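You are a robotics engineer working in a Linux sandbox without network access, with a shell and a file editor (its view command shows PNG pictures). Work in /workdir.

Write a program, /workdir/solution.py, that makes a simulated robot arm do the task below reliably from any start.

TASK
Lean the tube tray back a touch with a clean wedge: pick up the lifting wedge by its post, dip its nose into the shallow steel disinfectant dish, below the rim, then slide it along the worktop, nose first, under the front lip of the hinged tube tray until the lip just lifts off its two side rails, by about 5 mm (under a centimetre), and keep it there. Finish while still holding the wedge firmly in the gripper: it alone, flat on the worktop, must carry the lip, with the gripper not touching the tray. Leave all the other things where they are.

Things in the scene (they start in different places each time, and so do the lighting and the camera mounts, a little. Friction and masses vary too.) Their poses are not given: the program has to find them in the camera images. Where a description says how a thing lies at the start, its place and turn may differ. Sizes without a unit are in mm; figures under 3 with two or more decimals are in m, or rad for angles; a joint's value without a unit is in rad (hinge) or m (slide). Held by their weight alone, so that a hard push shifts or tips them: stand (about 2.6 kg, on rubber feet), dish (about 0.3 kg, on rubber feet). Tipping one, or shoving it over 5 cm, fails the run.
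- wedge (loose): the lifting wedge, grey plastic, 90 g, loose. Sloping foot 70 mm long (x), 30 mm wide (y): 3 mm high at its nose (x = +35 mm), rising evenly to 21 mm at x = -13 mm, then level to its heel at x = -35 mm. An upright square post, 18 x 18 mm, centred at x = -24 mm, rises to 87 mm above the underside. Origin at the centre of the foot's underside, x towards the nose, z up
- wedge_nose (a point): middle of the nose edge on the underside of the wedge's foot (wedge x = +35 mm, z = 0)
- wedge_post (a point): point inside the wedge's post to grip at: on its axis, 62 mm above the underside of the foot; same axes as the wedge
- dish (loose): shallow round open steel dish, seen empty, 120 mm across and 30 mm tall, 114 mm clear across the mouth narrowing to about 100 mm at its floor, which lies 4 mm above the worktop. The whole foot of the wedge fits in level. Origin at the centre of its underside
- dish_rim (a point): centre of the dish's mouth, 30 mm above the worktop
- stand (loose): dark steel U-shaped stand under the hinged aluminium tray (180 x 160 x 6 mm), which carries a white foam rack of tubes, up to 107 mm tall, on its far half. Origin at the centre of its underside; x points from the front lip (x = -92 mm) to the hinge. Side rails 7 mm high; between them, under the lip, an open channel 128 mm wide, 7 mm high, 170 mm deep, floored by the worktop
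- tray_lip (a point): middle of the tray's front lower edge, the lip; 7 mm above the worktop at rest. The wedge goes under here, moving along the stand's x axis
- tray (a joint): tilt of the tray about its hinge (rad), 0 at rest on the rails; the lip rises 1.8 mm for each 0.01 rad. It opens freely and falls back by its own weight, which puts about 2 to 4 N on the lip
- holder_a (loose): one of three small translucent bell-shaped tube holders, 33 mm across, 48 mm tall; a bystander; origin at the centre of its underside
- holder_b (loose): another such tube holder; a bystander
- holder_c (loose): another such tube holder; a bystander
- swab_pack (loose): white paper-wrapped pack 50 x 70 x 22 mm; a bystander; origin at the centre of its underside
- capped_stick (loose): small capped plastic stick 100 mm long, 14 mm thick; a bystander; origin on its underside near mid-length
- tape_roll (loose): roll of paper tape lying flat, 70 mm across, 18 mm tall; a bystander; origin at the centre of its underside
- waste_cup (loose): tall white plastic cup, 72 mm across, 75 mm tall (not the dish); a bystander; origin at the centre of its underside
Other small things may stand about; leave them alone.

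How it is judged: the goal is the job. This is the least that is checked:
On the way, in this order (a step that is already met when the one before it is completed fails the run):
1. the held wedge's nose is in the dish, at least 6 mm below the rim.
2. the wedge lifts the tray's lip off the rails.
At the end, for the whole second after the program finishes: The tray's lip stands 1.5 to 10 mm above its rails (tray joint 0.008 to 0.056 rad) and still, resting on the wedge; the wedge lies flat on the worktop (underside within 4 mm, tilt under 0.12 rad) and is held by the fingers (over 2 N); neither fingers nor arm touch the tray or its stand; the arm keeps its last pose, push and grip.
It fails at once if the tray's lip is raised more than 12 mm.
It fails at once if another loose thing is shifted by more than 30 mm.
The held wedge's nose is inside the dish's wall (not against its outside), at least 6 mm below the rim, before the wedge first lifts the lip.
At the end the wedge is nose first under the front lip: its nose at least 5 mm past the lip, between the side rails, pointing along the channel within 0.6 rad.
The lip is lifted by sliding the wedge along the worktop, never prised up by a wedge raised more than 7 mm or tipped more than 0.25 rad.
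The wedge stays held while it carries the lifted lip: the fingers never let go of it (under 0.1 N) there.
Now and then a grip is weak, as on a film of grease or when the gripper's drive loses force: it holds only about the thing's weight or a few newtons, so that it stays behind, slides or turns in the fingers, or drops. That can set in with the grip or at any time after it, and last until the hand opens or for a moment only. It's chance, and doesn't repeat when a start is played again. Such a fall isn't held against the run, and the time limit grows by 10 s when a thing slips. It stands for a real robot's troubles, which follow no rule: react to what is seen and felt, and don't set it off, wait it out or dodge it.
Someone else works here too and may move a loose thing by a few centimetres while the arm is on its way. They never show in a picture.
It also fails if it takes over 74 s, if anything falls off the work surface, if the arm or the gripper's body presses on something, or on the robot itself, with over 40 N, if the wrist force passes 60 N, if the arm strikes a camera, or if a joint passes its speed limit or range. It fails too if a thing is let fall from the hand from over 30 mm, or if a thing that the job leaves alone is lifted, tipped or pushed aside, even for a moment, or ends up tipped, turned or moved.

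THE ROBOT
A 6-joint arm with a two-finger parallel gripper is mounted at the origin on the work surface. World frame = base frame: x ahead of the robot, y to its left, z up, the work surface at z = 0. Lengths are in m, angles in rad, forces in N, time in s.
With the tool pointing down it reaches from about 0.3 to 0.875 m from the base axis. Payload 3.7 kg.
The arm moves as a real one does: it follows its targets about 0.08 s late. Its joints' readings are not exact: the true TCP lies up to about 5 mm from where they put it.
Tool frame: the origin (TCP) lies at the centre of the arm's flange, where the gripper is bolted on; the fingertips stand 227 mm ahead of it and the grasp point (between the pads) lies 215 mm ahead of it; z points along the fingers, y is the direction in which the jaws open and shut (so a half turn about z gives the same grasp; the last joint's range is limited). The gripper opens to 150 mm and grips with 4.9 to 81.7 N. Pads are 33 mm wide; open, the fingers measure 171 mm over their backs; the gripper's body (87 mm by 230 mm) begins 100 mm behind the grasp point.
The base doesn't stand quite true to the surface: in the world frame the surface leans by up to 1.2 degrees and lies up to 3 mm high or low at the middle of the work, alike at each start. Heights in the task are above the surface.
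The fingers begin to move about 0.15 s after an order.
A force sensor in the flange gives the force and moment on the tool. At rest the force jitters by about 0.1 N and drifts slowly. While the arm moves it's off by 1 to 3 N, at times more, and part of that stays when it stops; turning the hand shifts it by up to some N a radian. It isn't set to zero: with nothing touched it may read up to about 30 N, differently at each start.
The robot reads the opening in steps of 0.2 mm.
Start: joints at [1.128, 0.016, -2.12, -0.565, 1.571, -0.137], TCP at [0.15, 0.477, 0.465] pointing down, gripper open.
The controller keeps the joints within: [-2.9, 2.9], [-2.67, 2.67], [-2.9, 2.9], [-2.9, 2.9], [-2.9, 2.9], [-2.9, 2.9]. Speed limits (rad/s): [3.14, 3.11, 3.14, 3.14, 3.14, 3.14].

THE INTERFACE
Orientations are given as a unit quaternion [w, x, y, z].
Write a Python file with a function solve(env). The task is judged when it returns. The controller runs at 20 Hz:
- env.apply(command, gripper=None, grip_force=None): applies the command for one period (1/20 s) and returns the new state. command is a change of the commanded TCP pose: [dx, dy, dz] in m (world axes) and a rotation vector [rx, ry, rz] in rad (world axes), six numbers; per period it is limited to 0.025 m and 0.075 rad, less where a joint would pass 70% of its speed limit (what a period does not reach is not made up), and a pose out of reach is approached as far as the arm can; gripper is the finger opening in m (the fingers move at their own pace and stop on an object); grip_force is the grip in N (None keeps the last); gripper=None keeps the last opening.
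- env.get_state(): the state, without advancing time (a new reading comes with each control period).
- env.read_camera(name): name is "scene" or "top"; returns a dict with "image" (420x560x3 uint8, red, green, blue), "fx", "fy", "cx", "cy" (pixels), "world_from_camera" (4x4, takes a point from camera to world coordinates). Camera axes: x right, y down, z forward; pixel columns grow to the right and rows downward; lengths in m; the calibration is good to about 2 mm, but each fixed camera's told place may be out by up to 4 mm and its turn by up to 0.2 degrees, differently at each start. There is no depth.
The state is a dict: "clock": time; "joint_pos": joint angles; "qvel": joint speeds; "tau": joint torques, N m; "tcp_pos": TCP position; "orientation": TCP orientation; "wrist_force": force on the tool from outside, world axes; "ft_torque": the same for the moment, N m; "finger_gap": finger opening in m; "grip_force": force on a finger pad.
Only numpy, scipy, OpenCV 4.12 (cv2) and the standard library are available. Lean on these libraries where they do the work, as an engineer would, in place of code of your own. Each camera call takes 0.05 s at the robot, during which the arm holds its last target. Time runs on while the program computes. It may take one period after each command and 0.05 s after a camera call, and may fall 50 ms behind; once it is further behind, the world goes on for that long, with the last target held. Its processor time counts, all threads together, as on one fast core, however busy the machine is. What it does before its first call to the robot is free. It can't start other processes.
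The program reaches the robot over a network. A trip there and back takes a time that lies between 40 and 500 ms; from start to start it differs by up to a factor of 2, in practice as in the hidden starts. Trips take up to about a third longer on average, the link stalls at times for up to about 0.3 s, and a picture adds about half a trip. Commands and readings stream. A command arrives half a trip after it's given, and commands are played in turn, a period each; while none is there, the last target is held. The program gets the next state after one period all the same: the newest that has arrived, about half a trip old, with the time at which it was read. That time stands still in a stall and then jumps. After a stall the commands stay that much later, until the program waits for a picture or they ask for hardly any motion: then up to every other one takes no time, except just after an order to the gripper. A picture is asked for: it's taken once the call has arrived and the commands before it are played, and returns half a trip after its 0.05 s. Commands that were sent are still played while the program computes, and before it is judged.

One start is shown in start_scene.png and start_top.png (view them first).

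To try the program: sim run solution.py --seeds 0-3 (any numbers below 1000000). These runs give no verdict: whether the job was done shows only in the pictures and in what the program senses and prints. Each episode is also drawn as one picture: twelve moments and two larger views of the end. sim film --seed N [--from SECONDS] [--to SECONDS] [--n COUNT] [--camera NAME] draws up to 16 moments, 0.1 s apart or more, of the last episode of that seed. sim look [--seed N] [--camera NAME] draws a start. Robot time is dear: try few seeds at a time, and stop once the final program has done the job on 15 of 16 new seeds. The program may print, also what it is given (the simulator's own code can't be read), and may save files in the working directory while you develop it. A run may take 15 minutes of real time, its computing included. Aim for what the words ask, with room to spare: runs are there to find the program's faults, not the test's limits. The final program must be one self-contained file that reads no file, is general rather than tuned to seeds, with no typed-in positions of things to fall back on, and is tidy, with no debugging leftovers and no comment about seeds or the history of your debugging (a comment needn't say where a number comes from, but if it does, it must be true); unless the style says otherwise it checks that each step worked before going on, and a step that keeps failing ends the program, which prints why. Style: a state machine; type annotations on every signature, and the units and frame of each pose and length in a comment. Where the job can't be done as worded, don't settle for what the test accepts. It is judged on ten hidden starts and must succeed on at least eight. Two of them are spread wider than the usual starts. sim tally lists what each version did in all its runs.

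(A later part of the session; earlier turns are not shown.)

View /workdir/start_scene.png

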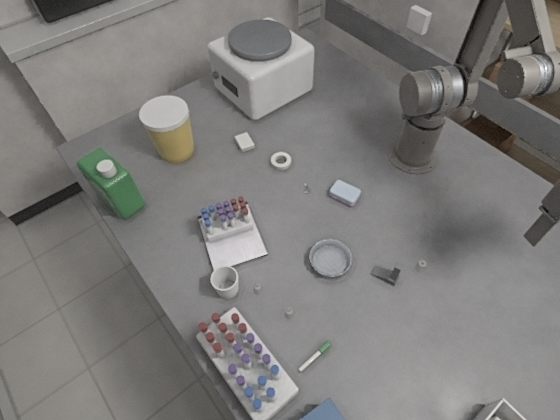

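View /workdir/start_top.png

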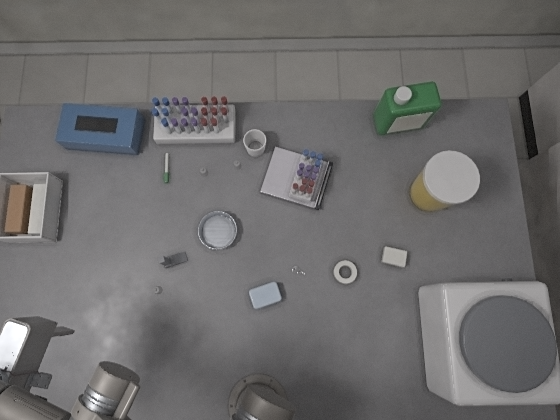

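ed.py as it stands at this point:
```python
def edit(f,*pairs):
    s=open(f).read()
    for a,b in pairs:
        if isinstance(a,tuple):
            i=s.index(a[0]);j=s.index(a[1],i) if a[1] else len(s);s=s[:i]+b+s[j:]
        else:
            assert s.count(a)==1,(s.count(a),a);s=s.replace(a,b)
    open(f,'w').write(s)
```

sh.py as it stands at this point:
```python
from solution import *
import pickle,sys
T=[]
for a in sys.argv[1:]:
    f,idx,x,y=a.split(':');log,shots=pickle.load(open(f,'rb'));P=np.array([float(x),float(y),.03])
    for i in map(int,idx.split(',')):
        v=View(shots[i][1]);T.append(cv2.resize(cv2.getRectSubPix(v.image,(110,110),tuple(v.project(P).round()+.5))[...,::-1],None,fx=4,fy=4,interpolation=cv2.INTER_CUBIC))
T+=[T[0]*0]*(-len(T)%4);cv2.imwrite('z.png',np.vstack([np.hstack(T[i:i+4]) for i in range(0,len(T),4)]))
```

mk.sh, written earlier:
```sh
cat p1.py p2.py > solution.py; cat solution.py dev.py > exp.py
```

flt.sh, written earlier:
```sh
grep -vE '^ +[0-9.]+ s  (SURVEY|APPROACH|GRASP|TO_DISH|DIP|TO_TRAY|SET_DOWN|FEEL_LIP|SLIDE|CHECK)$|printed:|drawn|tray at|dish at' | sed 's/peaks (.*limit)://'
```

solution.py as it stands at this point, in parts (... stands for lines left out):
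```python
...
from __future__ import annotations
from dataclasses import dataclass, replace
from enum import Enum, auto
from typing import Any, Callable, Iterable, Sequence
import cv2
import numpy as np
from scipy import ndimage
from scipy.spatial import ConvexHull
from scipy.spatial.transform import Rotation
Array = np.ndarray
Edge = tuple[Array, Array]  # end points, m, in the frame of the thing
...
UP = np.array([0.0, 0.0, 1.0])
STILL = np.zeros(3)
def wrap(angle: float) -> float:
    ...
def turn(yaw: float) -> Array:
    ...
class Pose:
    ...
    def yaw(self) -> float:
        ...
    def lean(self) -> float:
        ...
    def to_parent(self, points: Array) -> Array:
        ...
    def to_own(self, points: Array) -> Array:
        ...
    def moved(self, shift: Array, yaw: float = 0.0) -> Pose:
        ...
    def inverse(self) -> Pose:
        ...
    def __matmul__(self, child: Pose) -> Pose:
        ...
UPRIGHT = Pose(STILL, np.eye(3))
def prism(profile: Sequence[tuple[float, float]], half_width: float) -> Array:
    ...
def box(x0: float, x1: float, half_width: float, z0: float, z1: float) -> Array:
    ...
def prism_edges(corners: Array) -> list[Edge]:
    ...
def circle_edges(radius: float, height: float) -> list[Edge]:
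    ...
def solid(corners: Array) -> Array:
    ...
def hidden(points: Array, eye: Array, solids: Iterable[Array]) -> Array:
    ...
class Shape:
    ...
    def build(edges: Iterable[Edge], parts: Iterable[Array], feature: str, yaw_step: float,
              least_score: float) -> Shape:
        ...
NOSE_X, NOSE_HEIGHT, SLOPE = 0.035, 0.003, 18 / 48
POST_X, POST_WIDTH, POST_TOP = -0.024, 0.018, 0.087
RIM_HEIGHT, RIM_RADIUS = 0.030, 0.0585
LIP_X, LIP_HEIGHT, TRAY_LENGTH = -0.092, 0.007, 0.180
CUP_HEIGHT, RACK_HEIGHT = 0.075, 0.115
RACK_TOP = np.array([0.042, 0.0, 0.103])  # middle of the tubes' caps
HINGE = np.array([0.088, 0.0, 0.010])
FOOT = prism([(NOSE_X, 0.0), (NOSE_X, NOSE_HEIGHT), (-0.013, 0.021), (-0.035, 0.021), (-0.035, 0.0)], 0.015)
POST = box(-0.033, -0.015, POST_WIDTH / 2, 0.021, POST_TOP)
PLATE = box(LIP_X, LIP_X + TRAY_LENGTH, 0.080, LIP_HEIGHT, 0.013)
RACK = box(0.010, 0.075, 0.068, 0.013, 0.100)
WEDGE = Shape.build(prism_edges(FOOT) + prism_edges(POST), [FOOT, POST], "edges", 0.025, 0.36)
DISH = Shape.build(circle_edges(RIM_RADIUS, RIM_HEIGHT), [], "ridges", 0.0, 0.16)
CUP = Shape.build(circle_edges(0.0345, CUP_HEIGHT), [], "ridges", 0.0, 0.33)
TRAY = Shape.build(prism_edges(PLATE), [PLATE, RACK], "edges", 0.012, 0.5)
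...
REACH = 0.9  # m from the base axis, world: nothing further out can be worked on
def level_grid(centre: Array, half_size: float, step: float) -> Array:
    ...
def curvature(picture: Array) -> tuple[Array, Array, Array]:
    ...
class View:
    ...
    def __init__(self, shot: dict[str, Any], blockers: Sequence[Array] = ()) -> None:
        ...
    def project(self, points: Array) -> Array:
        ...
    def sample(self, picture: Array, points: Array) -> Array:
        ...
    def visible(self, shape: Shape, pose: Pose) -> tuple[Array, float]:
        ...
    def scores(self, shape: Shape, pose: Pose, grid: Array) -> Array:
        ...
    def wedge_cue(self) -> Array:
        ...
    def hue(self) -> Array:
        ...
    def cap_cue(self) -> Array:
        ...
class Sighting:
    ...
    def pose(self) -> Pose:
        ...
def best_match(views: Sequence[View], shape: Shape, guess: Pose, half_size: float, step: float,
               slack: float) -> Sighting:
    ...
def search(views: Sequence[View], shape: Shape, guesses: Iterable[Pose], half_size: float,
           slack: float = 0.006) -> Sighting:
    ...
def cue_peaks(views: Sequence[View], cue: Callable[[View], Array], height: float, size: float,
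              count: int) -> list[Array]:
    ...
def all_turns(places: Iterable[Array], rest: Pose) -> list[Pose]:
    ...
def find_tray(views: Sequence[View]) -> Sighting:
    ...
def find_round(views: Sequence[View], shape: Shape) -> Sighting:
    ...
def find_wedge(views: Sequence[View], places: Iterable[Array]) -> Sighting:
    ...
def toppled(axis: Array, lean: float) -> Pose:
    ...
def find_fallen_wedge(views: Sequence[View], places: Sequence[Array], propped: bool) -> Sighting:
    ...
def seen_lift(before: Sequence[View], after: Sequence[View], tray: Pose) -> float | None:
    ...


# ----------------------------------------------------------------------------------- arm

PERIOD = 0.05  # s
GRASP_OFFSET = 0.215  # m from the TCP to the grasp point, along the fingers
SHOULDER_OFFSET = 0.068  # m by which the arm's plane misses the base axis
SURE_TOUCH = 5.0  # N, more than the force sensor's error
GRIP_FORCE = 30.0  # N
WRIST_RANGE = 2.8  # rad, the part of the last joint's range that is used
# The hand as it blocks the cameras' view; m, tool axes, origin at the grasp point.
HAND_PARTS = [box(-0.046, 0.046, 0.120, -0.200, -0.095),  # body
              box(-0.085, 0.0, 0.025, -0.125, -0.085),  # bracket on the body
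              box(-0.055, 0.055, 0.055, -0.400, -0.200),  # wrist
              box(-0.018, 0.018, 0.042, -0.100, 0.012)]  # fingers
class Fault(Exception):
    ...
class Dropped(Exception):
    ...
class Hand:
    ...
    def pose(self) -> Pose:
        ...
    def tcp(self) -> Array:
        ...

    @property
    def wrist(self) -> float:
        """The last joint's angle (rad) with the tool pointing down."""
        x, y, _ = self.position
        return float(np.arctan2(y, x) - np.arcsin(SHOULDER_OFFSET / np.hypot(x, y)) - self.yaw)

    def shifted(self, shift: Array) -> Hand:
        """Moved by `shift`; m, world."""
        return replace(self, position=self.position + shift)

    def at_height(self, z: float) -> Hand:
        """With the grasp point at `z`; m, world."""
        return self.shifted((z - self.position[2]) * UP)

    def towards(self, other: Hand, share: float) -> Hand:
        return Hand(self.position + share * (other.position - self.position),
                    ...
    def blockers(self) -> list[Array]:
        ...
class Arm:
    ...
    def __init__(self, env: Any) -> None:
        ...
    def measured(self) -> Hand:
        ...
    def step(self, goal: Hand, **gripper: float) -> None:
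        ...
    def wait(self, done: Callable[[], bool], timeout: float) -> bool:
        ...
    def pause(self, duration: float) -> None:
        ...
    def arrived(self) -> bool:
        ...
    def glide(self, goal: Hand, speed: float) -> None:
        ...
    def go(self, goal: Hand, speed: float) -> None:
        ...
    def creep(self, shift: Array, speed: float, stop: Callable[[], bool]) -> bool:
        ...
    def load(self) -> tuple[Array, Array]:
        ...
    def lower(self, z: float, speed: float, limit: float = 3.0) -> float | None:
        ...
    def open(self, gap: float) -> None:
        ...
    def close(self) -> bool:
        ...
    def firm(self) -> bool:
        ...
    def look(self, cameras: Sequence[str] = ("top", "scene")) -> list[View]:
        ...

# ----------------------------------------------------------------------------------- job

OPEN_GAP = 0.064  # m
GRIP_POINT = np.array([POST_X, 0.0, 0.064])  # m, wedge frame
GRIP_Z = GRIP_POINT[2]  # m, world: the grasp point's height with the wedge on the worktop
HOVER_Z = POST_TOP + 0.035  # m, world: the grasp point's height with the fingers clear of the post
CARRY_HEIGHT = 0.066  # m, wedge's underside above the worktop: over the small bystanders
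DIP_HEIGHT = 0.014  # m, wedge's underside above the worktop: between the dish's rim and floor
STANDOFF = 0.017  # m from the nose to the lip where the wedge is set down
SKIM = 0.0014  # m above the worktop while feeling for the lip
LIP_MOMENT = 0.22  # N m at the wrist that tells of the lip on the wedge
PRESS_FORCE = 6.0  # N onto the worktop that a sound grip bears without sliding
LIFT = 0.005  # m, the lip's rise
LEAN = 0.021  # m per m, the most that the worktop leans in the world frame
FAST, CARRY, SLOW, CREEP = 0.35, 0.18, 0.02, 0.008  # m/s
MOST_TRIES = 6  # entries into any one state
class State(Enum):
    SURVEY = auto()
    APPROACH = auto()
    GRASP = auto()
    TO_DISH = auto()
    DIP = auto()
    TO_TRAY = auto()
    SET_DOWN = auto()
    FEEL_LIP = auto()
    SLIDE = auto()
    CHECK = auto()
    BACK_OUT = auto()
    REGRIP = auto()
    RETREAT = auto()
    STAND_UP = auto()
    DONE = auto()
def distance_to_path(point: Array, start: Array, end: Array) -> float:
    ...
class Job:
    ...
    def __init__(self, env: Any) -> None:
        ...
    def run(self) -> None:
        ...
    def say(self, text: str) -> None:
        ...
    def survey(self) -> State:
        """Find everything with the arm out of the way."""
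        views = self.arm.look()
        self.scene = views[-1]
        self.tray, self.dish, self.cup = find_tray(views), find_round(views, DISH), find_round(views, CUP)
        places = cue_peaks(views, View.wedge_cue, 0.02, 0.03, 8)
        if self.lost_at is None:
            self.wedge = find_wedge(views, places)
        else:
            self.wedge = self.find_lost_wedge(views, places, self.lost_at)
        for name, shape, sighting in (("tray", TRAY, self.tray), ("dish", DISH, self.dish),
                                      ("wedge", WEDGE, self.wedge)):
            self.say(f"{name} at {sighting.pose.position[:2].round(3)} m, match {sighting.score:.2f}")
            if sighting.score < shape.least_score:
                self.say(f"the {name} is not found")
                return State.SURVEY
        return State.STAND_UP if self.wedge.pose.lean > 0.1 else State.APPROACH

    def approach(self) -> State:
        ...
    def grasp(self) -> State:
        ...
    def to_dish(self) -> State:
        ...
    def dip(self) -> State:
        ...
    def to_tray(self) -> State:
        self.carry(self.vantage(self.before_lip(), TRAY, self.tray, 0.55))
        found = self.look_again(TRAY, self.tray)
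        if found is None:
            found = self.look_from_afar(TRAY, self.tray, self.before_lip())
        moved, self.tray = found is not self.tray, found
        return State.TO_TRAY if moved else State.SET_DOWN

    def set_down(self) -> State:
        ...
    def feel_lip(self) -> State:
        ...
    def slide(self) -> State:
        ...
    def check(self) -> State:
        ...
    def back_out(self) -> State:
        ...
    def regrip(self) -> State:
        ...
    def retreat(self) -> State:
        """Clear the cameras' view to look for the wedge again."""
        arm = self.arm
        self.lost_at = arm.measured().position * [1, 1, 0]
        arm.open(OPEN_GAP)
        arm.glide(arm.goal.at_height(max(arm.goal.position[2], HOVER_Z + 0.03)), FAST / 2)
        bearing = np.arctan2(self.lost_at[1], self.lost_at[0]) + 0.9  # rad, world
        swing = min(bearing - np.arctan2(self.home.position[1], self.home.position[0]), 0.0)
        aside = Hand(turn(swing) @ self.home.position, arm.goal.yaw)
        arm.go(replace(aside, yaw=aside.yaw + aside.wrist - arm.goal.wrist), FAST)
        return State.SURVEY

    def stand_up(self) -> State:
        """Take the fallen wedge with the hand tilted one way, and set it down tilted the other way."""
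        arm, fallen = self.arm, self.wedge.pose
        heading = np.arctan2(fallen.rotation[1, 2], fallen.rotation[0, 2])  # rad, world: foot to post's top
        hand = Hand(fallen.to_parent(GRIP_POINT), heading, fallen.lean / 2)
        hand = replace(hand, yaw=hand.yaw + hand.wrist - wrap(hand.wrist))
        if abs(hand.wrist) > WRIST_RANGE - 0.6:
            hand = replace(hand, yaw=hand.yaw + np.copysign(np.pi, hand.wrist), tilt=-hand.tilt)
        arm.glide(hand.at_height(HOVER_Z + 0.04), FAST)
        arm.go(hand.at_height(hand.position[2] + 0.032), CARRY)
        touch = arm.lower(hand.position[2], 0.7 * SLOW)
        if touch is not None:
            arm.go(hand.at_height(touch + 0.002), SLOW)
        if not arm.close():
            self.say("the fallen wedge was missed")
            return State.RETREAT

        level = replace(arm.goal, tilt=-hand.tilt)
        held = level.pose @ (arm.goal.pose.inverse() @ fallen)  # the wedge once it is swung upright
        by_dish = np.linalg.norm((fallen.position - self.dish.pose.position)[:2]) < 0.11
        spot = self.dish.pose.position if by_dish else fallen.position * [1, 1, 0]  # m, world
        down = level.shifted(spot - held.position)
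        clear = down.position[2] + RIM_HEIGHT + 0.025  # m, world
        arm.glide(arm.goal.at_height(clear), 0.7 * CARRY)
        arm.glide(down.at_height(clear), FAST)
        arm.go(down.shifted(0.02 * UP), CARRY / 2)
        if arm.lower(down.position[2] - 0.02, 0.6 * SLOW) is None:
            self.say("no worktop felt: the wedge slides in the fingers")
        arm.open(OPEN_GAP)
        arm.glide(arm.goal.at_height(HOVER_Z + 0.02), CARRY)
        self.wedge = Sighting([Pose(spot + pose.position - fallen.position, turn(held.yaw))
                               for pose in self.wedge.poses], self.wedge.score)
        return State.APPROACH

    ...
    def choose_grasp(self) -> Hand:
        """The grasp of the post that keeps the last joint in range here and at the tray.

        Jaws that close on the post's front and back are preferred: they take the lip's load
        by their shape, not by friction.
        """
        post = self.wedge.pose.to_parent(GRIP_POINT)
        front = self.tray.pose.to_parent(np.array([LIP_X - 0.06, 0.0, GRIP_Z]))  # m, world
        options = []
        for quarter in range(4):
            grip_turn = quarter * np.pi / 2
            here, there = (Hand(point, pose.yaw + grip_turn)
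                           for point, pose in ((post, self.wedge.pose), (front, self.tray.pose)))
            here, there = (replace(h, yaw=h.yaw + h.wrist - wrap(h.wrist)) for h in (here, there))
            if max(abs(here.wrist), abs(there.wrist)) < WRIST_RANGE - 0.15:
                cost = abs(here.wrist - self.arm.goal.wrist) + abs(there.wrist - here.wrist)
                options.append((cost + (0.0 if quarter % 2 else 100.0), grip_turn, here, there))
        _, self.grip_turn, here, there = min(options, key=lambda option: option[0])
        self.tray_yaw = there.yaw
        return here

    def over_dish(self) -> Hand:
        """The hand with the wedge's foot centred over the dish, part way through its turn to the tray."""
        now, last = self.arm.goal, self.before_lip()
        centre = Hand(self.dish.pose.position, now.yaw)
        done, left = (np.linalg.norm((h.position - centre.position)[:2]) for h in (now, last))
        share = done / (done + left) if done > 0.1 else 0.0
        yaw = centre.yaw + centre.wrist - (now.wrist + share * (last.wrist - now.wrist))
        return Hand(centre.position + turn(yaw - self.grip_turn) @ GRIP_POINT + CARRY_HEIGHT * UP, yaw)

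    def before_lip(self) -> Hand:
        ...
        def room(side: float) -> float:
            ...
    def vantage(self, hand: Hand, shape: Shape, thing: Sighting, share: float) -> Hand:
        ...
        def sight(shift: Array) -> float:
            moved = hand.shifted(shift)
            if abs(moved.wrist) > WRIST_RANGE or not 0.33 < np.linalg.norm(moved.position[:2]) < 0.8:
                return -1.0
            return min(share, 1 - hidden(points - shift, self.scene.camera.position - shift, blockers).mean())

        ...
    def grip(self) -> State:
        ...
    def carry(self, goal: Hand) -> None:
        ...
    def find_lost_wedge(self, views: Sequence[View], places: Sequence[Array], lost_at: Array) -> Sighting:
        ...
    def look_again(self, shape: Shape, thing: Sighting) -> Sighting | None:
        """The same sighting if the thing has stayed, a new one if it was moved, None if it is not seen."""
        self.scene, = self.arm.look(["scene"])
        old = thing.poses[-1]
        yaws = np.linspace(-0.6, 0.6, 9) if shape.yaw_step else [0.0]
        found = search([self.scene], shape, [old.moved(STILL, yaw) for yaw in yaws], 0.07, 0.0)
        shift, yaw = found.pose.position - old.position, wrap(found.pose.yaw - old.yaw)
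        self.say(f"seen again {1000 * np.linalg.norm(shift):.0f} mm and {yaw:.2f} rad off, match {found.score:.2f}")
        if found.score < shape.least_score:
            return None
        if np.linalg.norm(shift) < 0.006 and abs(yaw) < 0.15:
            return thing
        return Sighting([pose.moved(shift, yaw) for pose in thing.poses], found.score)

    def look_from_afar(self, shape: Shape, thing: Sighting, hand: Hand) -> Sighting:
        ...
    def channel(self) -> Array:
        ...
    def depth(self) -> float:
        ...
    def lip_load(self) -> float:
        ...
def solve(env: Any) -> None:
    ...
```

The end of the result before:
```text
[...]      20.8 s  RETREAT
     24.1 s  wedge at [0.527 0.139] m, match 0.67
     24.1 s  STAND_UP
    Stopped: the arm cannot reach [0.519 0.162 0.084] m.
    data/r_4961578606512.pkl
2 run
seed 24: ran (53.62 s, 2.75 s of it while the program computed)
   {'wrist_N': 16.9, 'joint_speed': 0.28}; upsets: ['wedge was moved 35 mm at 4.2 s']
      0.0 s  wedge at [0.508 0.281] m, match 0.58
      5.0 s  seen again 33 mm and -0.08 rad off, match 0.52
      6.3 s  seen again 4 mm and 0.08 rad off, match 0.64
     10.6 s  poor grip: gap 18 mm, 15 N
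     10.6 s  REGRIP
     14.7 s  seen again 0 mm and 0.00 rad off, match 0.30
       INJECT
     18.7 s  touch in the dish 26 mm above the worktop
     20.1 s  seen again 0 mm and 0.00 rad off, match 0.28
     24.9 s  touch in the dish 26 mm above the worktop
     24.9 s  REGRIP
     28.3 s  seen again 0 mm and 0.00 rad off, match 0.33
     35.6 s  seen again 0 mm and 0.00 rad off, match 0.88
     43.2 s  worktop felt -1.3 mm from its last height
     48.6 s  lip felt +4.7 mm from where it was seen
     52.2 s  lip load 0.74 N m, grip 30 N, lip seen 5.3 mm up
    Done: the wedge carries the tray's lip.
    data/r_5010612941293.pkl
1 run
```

```bash
cd /workdir; python3 - <<'E'
import pickle,numpy as np
np.set_printoptions(precision=2,suppress=True)
for f,t in(('data/r_4947535793481.pkl',24),('data/r_4961578606512.pkl',26)):
    try:log,_=pickle.load(open(f,'rb'))
    except Exception as e:print(e);continue
    for s in [s for s in log if s['clock']>t][::14][:14]:print(round(s['clock'],1),s['joint_pos'],s['tcp_pos'])
E
sim film --seed 29 --from 24.5 --to 27.1 --n 4;  ls -t pics | head -5
```

```text
25.3 [ 0.84  0.02 -2.12 -0.57  1.57 -0.03] [0.28 0.41 0.47]
26.0 [ 0.6  -0.02 -2.46 -1.08  1.57  0.01] [0.31 0.29 0.44]
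26.7 [ 0.2   0.74 -2.77 -2.56  1.49  0.1 ] [0.35 0.14 0.36]
27.2 [ 0.95  0.02 -2.12 -0.57  1.57  0.  ] [0.23 0.44 0.47]
27.9 [ 0.79  0.07 -2.01 -0.38  1.57 -0.01] [0.32 0.42 0.45]
28.6 [ 0.44  0.37 -1.61  0.06  1.57 -0.01] [0.53 0.33 0.39]
29.3 [ 0.16  0.87 -0.84  0.66  1.6   0.03] [0.73 0.19 0.31]
29.9 [ 0.15  0.93 -0.87  0.58  1.61  0.04] [0.74 0.18 0.26]
30.7 [ 0.15  0.99 -0.95  0.44  1.61  0.04] [0.74 0.18 0.19]
31.4 [ 0.15  1.   -0.95  0.43  1.61  0.04] [0.74 0.18 0.19]
32.0 [ 0.15  1.01 -0.96  0.41  1.61  0.04] [0.74 0.18 0.18]
32.7 [ 0.15  1.02 -0.97  0.39  1.61  0.04] [0.74 0.18 0.17]
33.5 [ 0.15  1.03 -0.97  0.38  1.61  0.04] [0.74 0.18 0.16]
34.2 [ 0.15  1.03 -0.97  0.38  1.61  0.04] [0.74 0.18 0.16]
34.9 [ 0.15  1.03 -0.97  0.38  1.61  0.04] [0.74 0.18 0.17]
35.5 [ 0.15  1.01 -0.96  0.42  1.61  0.04] [0.74 0.18 0.18]
36.2 [ 0.15  0.93 -0.86  0.59  1.61  0.04] [0.74 0.18 0.26]
picture: /workdir/pics/part_1_29.png
part_1_29.png
film_50_24.png
film_49_30.png
film_49_29.png
film_47_27.png
```

```bash
cd /workdir; python3 - <<'E'
import pickle,numpy as np,glob
from scipy.spatial.transform import Rotation as R
np.set_printoptions(precision=3,suppress=True)
L=[s for f in glob.glob('data/r_4[9]*') for s in pickle.load(open(f,'rb'))[0][::3]]
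q=np.array([s['joint_pos'] for s in L]);p=np.array([s['tcp_pos'] for s in L]);z=R.from_quat([np.roll(s['orientation'],-1) for s in L]).apply([0,0,1])
rot=R.from_euler('z',-q[:,0]);p=rot.apply(p);z=rot.apply(z)
a=q[:,1];b=q[:,1]-q[:,2];c=b+q[:,3]
A=np.vstack([np.column_stack([0*a+1,0*a,np.sin(a),np.sin(b),np.sin(c),z[:,0]]),np.column_stack([0*a,0*a+1,np.cos(a),np.cos(b),np.cos(c),z[:,2]])]);y=np.r_[p[:,0],p[:,2]]
x=np.linalg.lstsq(A,y,rcond=None)[0];print(x,np.abs(A@x-y).max())
log,_=pickle.load(open('data/r_4961578606512.pkl','rb'))
for s in [s for s in log if s['clock']>36][::12]:print(round(s['clock'],1),s['joint_pos'],s['tcp_pos'],s['finger_gap'],s['wrist_force'])
E
```

View /workdir/pics/film_49_30.png

```text
[0.    0.275 0.416 0.327 0.213 0.05 ] 6.661338147750939e-16
36.0 [ 0.152  0.953 -0.898  0.532  1.609  0.036] [0.744 0.185 0.236] 0.017877 [ 1.544 -3.693  3.424]
36.6 [ 0.152  0.907 -0.897  0.557  1.608  0.036] [0.74  0.184 0.269] 0.017877 [ 2.19  -3.04   2.806]
37.2 [ 0.159  0.564 -1.593 -0.192  1.594  0.055] [0.652 0.175 0.318] 0.017877 [ 3.054 -3.651  3.279]
37.8 [ 0.171  0.432 -2.078 -0.92   1.572  0.071] [0.559 0.166 0.334] 0.017877 [ 2.307 -3.532  3.986]
38.4 [ 0.191  0.656 -2.475 -1.978  1.533  0.084] [0.45  0.155 0.318] 0.017877 [ 2.443 -3.018  4.325]
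39.0 [ 0.223  1.171 -2.517 -2.892  1.48   0.087] [0.376 0.15  0.27 ] 0.017877 [ 1.797 -2.781  2.641]
39.6 [ 0.231  1.212 -2.464 -2.896  1.472  0.092] [0.382 0.155 0.255] 0.017877 [ 1.522 -3.981  3.916]
40.2 [ 0.234  1.246 -2.434 -2.896  1.47   0.094] [0.386 0.157 0.242] 0.017877 [ 1.254 -3.839  3.922]
40.8 [ 0.234  1.245 -2.434 -2.896  1.47   0.094] [0.386 0.157 0.243] 0.017877 [ 1.542 -4.151  3.881]
41.4 [ 0.234  1.245 -2.434 -2.896  1.47   0.094] [0.386 0.157 0.243] 0.017877 [ 1.691 -4.136  3.98 ]
42.0 [ 0.239  1.248 -2.431 -2.896  1.46   0.098] [0.385 0.158 0.241] 0.017877 [ 1.862 -3.745  4.36 ]
42.6 [ 0.239  1.249 -2.43  -2.896  1.46   0.098] [0.385 0.158 0.241] 0.017877 [ 1.669 -3.826  4.287]
43.2 [ 0.239  1.249 -2.43  -2.896  1.46   0.098] [0.385 0.158 0.241] 0.017877 [ 1.723 -3.655  4.129]
```

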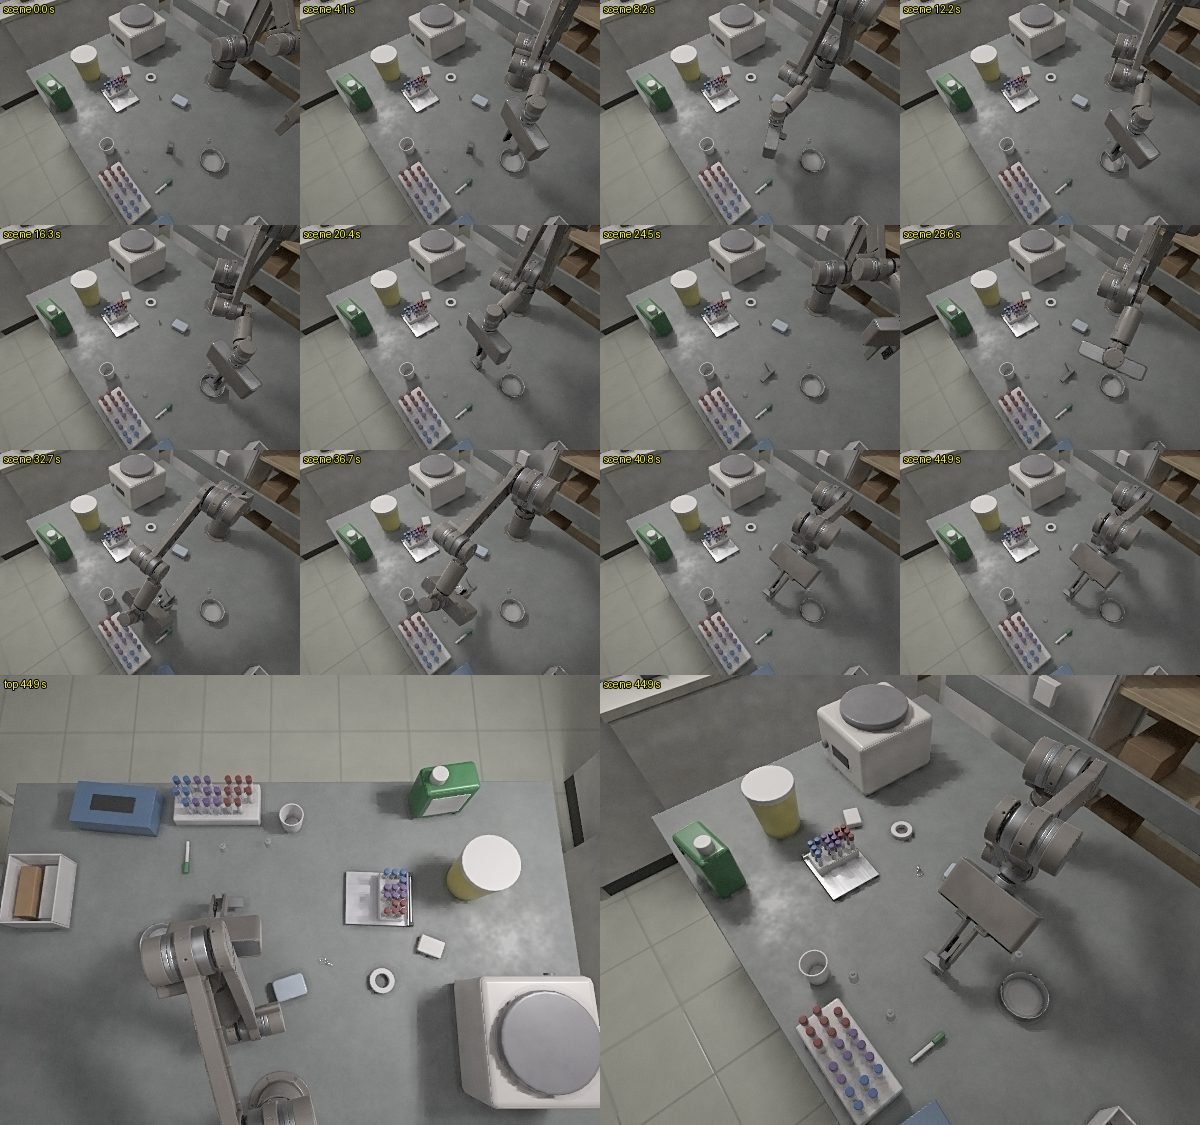

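```bash
cd /workdir; python3 - <<'E'
from ed import edit
edit('p2.py',
("SURE_TOUCH =","SHOULDER_HEIGHT, UPPER_ARM, FOREARM, WRIST_LINK, FLANGE = 0.275, 0.416, 0.327, 0.213, 0.05  # m\nSURE_TOUCH ="),
("    def shifted(",'''    def feasible(self) -> bool:
        """Whether the arm can take this pose with room to spare at its joints and above the worktop."""
        x_axis, y_axis, z_axis = self.pose.rotation.T
        centre = self.tcp - FLANGE * z_axis  # of the last two joints; m, world
        radius = np.hypot(*centre[:2])
        if radius < 0.3:
            return False
        plane = turn(np.arctan2(centre[1], centre[0]) - np.arcsin(SHOULDER_OFFSET / radius))
        link = np.cross(z_axis, plane[:, 1])
        link /= np.linalg.norm(link)
        out, _, up = (centre - WRIST_LINK * link - SHOULDER_HEIGHT * UP) @ plane  # m, shoulder to fourth joint
        last = -np.arctan2(link @ y_axis, link @ x_axis)  # rad, last joint
        return bool(out > 0.15 and up > -0.12 and 0.2 < np.hypot(out, up) < UPPER_ARM + FOREARM - 0.02
                    and link[2] < 0.5 and abs(last) < WRIST_RANGE and abs(last - self.wrist) < 1.2
                    and abs(self.wrist) < WRIST_RANGE)

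    def shifted('''),
('''            if abs(moved.wrist) > WRIST_RANGE or not 0.33 < np.linalg.norm(moved.position[:2]) < 0.8:
''','''            if shift.any() and not moved.feasible():
'''),
(("        self.tray, self.dish, self.cup = find_tray","        for name, shape"),'''        places = cue_peaks(views, View.wedge_cue, 0.02, 0.03, 8)
        if self.lost_at is None:
            self.tray, self.dish, self.cup = find_tray(views), find_round(views, DISH), find_round(views, CUP)
            self.wedge = find_wedge(views, places)
        else:
            self.wedge = self.find_lost_wedge(views, places, self.lost_at)
'''),
('''        arm.glide(arm.goal.at_height(max(arm.goal.position[2], HOVER_Z + 0.03)), FAST / 2)
''','''        arm.glide(arm.goal.at_height(max(arm.goal.position[2], SWING_Z)), FAST / 2)
        arm.glide(replace(arm.goal, tilt=0.0), FAST)
'''),
("CARRY_HEIGHT = 0.066","SWING_Z = 0.15  # m, world: the grasp point's height for turning and tilting freely\nCARRY_HEIGHT = 0.066"),
(("        arm, fallen = self.arm, self.wedge.pose","        if not arm.close():\n            self.say(\"the fallen"),'''        arm, fallen = self.arm, self.wedge.pose
        by_dish = np.linalg.norm((fallen.position - self.dish.pose.position)[:2]) < 0.11
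        spot = self.dish.pose.position if by_dish else fallen.position * [1, 1, 0]  # m, world
        take, put = self.choose_swing(spot)
        arm.glide(replace(take, tilt=0.0).at_height(SWING_Z), FAST)
        arm.glide(take.at_height(SWING_Z - 0.03), FAST)
        arm.go(take.shifted(0.032 * UP), CARRY)
        touch = arm.lower(take.position[2], 0.7 * SLOW)
        if touch is not None:
            arm.go(take.at_height(touch + 0.002), SLOW)
'''),
(("        level = replace(arm.goal, tilt=-hand.tilt)","        self.wedge = Sighting([Pose(spot"),'''        held = put.pose @ (arm.goal.pose.inverse() @ fallen)  # the wedge with the hand at `put`
        put = put.shifted(spot - held.position)
        for hand in (arm.goal, replace(take, tilt=0.0), replace(put, tilt=0.0), put):
            arm.glide(hand.at_height(SWING_Z), FAST)
        arm.go(put.shifted(0.02 * UP), CARRY)
        if arm.lower(put.position[2] - 0.02, 0.6 * SLOW) is None:
            self.say("no worktop felt: the wedge slides in the fingers")
        arm.open(OPEN_GAP)
        arm.glide(put.at_height(SWING_Z), CARRY)
        arm.glide(replace(arm.goal, tilt=0.0), FAST)
'''),
("    def over_dish(",'''    def choose_swing(self, spot: Array) -> tuple[Hand, Hand]:
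        """Poses to take the fallen wedge and to stand it on `spot` (m, world), as clear of things as can be."""
        fallen = self.wedge.pose
        heading = np.arctan2(fallen.rotation[1, 2], fallen.rotation[0, 2])  # rad, world: foot to post's top
        tall = np.array([self.cup.pose.position + CUP_HEIGHT * UP, self.tray.pose.to_parent(RACK_TOP)])

        def clearance(hand: Hand) -> float:
            """Room (m) under and beside the hand's body."""
            if not (hand.feasible() and hand.at_height(SWING_Z).feasible()):
                return 0.0
            below = hand.pose.to_parent(np.vstack(HAND_PARTS[:-1]))[:, 2].min()
            body = hand.blockers()[0]
            return min(below, (tall @ body[:, :3].T + body[:, 3]).max(axis=1).min(), 0.065)

        options = []
        for side, yaw in ((1.0, heading), (-1.0, heading + np.pi)):
            for share in (0.2, 0.3, 0.4, 0.5, 0.6):
                take = Hand(fallen.to_parent(GRIP_POINT), yaw, side * share * fallen.lean).unwound()
                room = clearance(take.at_height(max(take.position[2], 0.02)))
                for spin in np.linspace(-np.pi, np.pi, 13) if room else []:
                    put = Hand(spot, take.yaw + spin, take.tilt - side * fallen.lean)
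                    put = put.shifted(-(put.pose @ (take.pose.inverse() @ fallen)).position + spot)
                    options.append((min(room, clearance(put)) - 0.002 * abs(spin), take, put))
        merit, take, put = max(options, key=lambda option: option[0], default=(0.0, None, None))
        if merit < 0.02:
            raise Fault("the fallen wedge cannot be stood up from where it lies")
        return take, put

    def over_dish('''),
("    def at_height(",'''    def unwound(self) -> Hand:
        """The same pose with the last joint within half a turn of its middle."""
        return replace(self, yaw=self.yaw + self.wrist - wrap(self.wrist))

    def at_height('''),
('''            here, there = (Hand(point, pose.yaw + grip_turn)
                           for point, pose in ((post, self.wedge.pose), (front, self.tray.pose)))
            here, there = (replace(h, yaw=h.yaw + h.wrist - wrap(h.wrist)) for h in (here, there))
''','''            here = Hand(post, self.wedge.pose.yaw + grip_turn).unwound()
            there = Hand(front, self.tray.pose.yaw + grip_turn).unwound()
'''),
)
E
sh mk.sh; cat > t12.py <<'E'
from solution import *
import pickle,time
log,shots=pickle.load(open('data/r_4915322670982.pkl','rb'));V=[View(s[1]) for s in shots];print([(s[0],s[2] and round(s[2]['clock'],1)) for s in shots])
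for k in(0,4):t=find_tray(V[k:k+2]);print(t.pose.position,t.pose.yaw,t.score)
j=Job.__new__(Job);j.tray=t;j.cup=find_round(V[:2],CUP)
for P in([.45,.1,0],[.58,.05,0],[.5,.35,0],[.65,.2,0]):
    o=[];t0=time.process_time()
    for a in np.arange(12)*np.pi/6:
        j.wedge=Sighting([Pose(np.array(P),turn(a))@toppled(np.array([1.,0,0]),1.63)],1)
        try:a,b=j.choose_swing(j.wedge.pose.position*[1,1,0]);o.append(f'{a.tilt:.1f}/{b.tilt:.1f}/{b.yaw-a.yaw:.1f}')
        except Fault:o.append('-')
    print(P,*o,round((time.process_time()-t0)/12,2))
print(Hand(np.array([.5,0,.1]),0.).feasible(),[(r,Hand(np.array([r,0,.122]),0.).feasible()) for r in(.36,.38,.4,.42,.85,.9)])
E
python3 t12.py; python3 sh.py data/r_4915322670982.pkl:4,5,8,9:.5:-.2; grep "tray at" last.txt | head -2
```

View /workdir/z.png

```text
[('top', None), ('scene', None), ('scene', 5.9), ('scene', 6.8), ('top', 14.9), ('scene', 14.9), ('scene', 20.1), ('scene', 27.0), ('scene', 35.0), ('scene', 35.9), ('top', 45.7), ('scene', 45.7), ('top', 53.0), ('scene', 53.0)]
[ 0.61436485 -0.12653291  0.        ] -1.8838621771937625 0.8834671080112457
[ 0.61461485 -0.12653291  0.        ] -1.8838621771937625 0.8825519979000092
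[0.45, 0.1, 0] -0.5/1.1/0.0 -0.5/1.1/0.0 -0.5/1.1/-0.5 0.8/-0.8/-1.6 0.8/-0.8/1.0 -0.5/1.1/1.0 -0.5/1.1/0.5 -0.5/1.1/0.0 - - - - 0.03
[0.58, 0.05, 0] -0.5/1.1/0.0 -0.5/1.1/-0.5 -0.3/1.3/-1.0 0.7/-1.0/-1.0 -0.5/1.1/2.1 0.8/-0.8/0.5 0.8/-0.8/0.0 -0.5/1.1/2.1 -0.5/1.1/1.6 -0.3/1.3/1.0 -0.5/1.1/0.5 -0.3/1.3/0.0 0.04
[0.5, 0.35, 0] -0.5/1.1/0.0 -0.5/1.1/0.0 -0.5/1.1/-0.5 0.8/-0.8/-0.5 0.8/-0.8/-1.0 -0.5/1.1/1.0 -0.5/1.1/0.0 -0.5/1.1/0.0 -0.5/1.1/0.0 -0.5/1.1/-0.5 -0.3/1.3/-1.6 -0.5/1.1/0.5 0.04
[0.65, 0.2, 0] -0.5/1.1/0.0 -0.5/1.1/0.0 -0.5/1.1/-0.5 0.5/-1.1/-1.0 0.5/-1.1/1.0 0.7/-1.0/0.5 0.8/-0.8/0.0 0.8/-0.8/0.0 -0.5/1.1/2.1 -0.5/1.1/1.6 -0.5/1.1/1.0 -0.5/1.1/0.5 0.03
True [(0.36, False), (0.38, False), (0.4, True), (0.42, True), (0.85, True), (0.9, True)]
      0.0 s  tray at [ 0.614 -0.127] m, match 0.88
     14.9 s  tray at [ 0.615 -0.127] m, match 0.88
```

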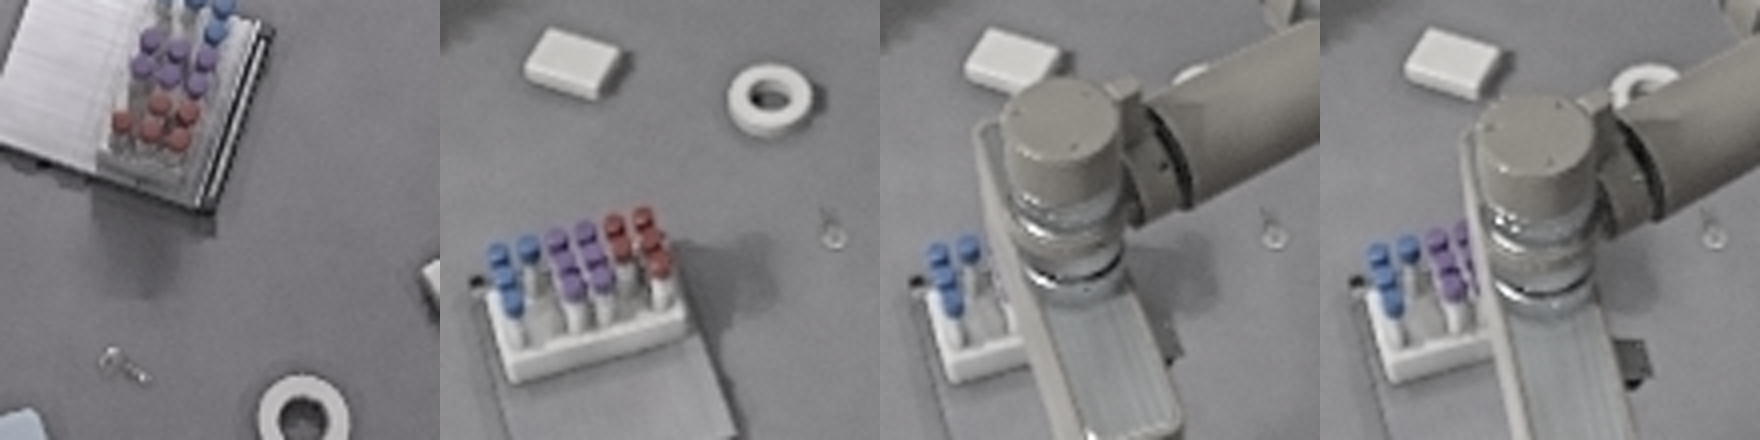

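```bash
cd /workdir; python3 - <<'E'
from ed import edit
edit('p2.py',
(("        self.say(f\"seen again","        return Sighting([pose.moved"),'''        stayed = best_match([self.scene], shape, old, 0.003, 0.0005, 0.0).score
        self.say(f"match {stayed:.2f} in its place, at best {found.score:.2f} "
                 f"({1000 * np.linalg.norm(shift):.0f} mm and {yaw:.2f} rad off)")
        if found.score < shape.least_score:
            return None
        if stayed > 0.85 * found.score or (np.linalg.norm(shift) < 0.005 and abs(yaw) < 0.15):
            return thing
'''),("self.tray, 0.55)","self.tray, 0.7)"))
E
sh mk.sh
g(){ (cat exp.py; echo "WHEN,TICKS,LEN='$2',$3,$4"; cat inj.py) > inj_$1.py; }
g b TO_TRAY 36 8; g c DIP 30 14
(sim run inj_b.py --seeds 29,30,31; sim run inj_c.py --seeds 27) | tee last.txt | sh flt.sh
```

```text
seed 29: ran (70.16 s, 3.82 s of it while the program computed)
   {'wrist_N': 21.33, 'joint_speed': 0.66}
      0.0 s  wedge at [0.358 0.344] m, match 0.56
      4.2 s  match 0.54 in its place, at best 0.54 (0 mm and -0.02 rad off)
     11.1 s  match 0.36 in its place, at best 0.36 (1 mm and 0.00 rad off)
       INJECT
     18.5 s  the wedge has slipped out of the fingers
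     18.5 s  RETREAT
     21.7 s  wedge at [0.576 0.059] m, match 0.71
     21.7 s  STAND_UP
     46.5 s  match 0.62 in its place, at best 0.66 (5 mm and 0.03 rad off)
     53.2 s  match 0.84 in its place, at best 0.84 (2 mm and 0.00 rad off)
     60.5 s  worktop felt -0.8 mm from its last height
     65.2 s  lip felt +0.2 mm from where it was seen
     68.7 s  lip load 0.84 N m, grip 30 N, lip seen 5.3 mm up
    Done: the wedge carries the tray's lip.
    data/r_5175061934640.pkl
seed 30: ran (27.72 s, 3.48 s of it while the program computed)
   {'wrist_N': 2.47, 'joint_speed': 0.24}
      0.0 s  wedge at [0.543 0.161] m, match 0.52
      5.3 s  match 0.47 in its place, at best 0.47 (1 mm and 0.00 rad off)
     13.0 s  match 0.42 in its place, at best 0.42 (1 mm and 0.00 rad off)
       INJECT
     21.1 s  the wedge has slipped out of the fingers
     21.1 s  RETREAT
     24.2 s  wedge at [0.436 0.147] m, match 0.69
     24.2 s  STAND_UP
    Stopped: the fallen wedge cannot be stood up from where it lies.
    data/r_5143523552841.pkl
seed 31: ran (69.93 s, 4.12 s of it while the program computed)
   {'wrist_N': 19.85, 'joint_speed': 0.69}; upsets: ['wedge was moved 18 mm at 3.9 s']
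      0.0 s  wedge at [0.546 0.285] m, match 0.57
      4.6 s  match 0.31 in its place, at best 0.72 (17 mm and 0.05 rad off)
      5.4 s  match 0.71 in its place, at best 0.71 (0 mm and 0.00 rad off)
     11.9 s  match 0.53 in its place, at best 0.53 (1 mm and 0.00 rad off)
       INJECT
     19.4 s  the wedge has slipped out of the fingers
     19.4 s  RETREAT
     22.5 s  wedge at [0.549 0.077] m, match 0.75
     22.5 s  STAND_UP
     46.7 s  match 0.78 in its place, at best 0.82 (4 mm and -0.02 rad off)
     53.7 s  match 0.83 in its place, at best 0.83 (1 mm and 0.00 rad off)
     60.8 s  worktop felt +3.8 mm from its last height
     65.3 s  lip felt -2.5 mm from where it was seen
     68.5 s  lip load 0.60 N m, grip 30 N, lip seen 5.5 mm up
    Done: the wedge carries the tray's lip.
    data/r_5174993119049.pkl
3 run
seed 27: ran (74.78 s, 5.67 s of it while the program computed)
   {'wrist_N': 11.19, 'joint_speed': 0.35}; upsets: ['wedge was moved 32 mm at 4.3 s']
      0.0 s  wedge at [0.424 0.291] m, match 0.56
      6.0 s  match 0.07 in its place, at best 0.63 (34 mm and -0.05 rad off)
      6.9 s  match 0.56 in its place, at best 0.56 (3 mm and 0.02 rad off)
     14.1 s  match 0.55 in its place, at best 0.55 (1 mm and 0.00 rad off)
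       INJECT
     17.0 s  the wedge has slipped out of the fingers
     17.0 s  RETREAT
     20.4 s  wedge at [0.578 0.258] m, match 0.60
     20.4 s  STAND_UP
     43.2 s  match 0.50 in its place, at best 0.57 (6 mm and 0.00 rad off)
     48.7 s  match 0.53 in its place, at best 0.54 (2 mm and 0.00 rad off)
     56.5 s  match 0.84 in its place, at best 0.84 (1 mm and 0.00 rad off)
     64.9 s  worktop felt -1.4 mm from its last height
     69.8 s  lip felt +1.2 mm from where it was seen
     73.3 s  lip load 0.87 N m, grip 30 N, lip seen 6.0 mm up
    Done: the wedge carries the tray's lip.
    data/r_5236607841574.pkl
1 run
```

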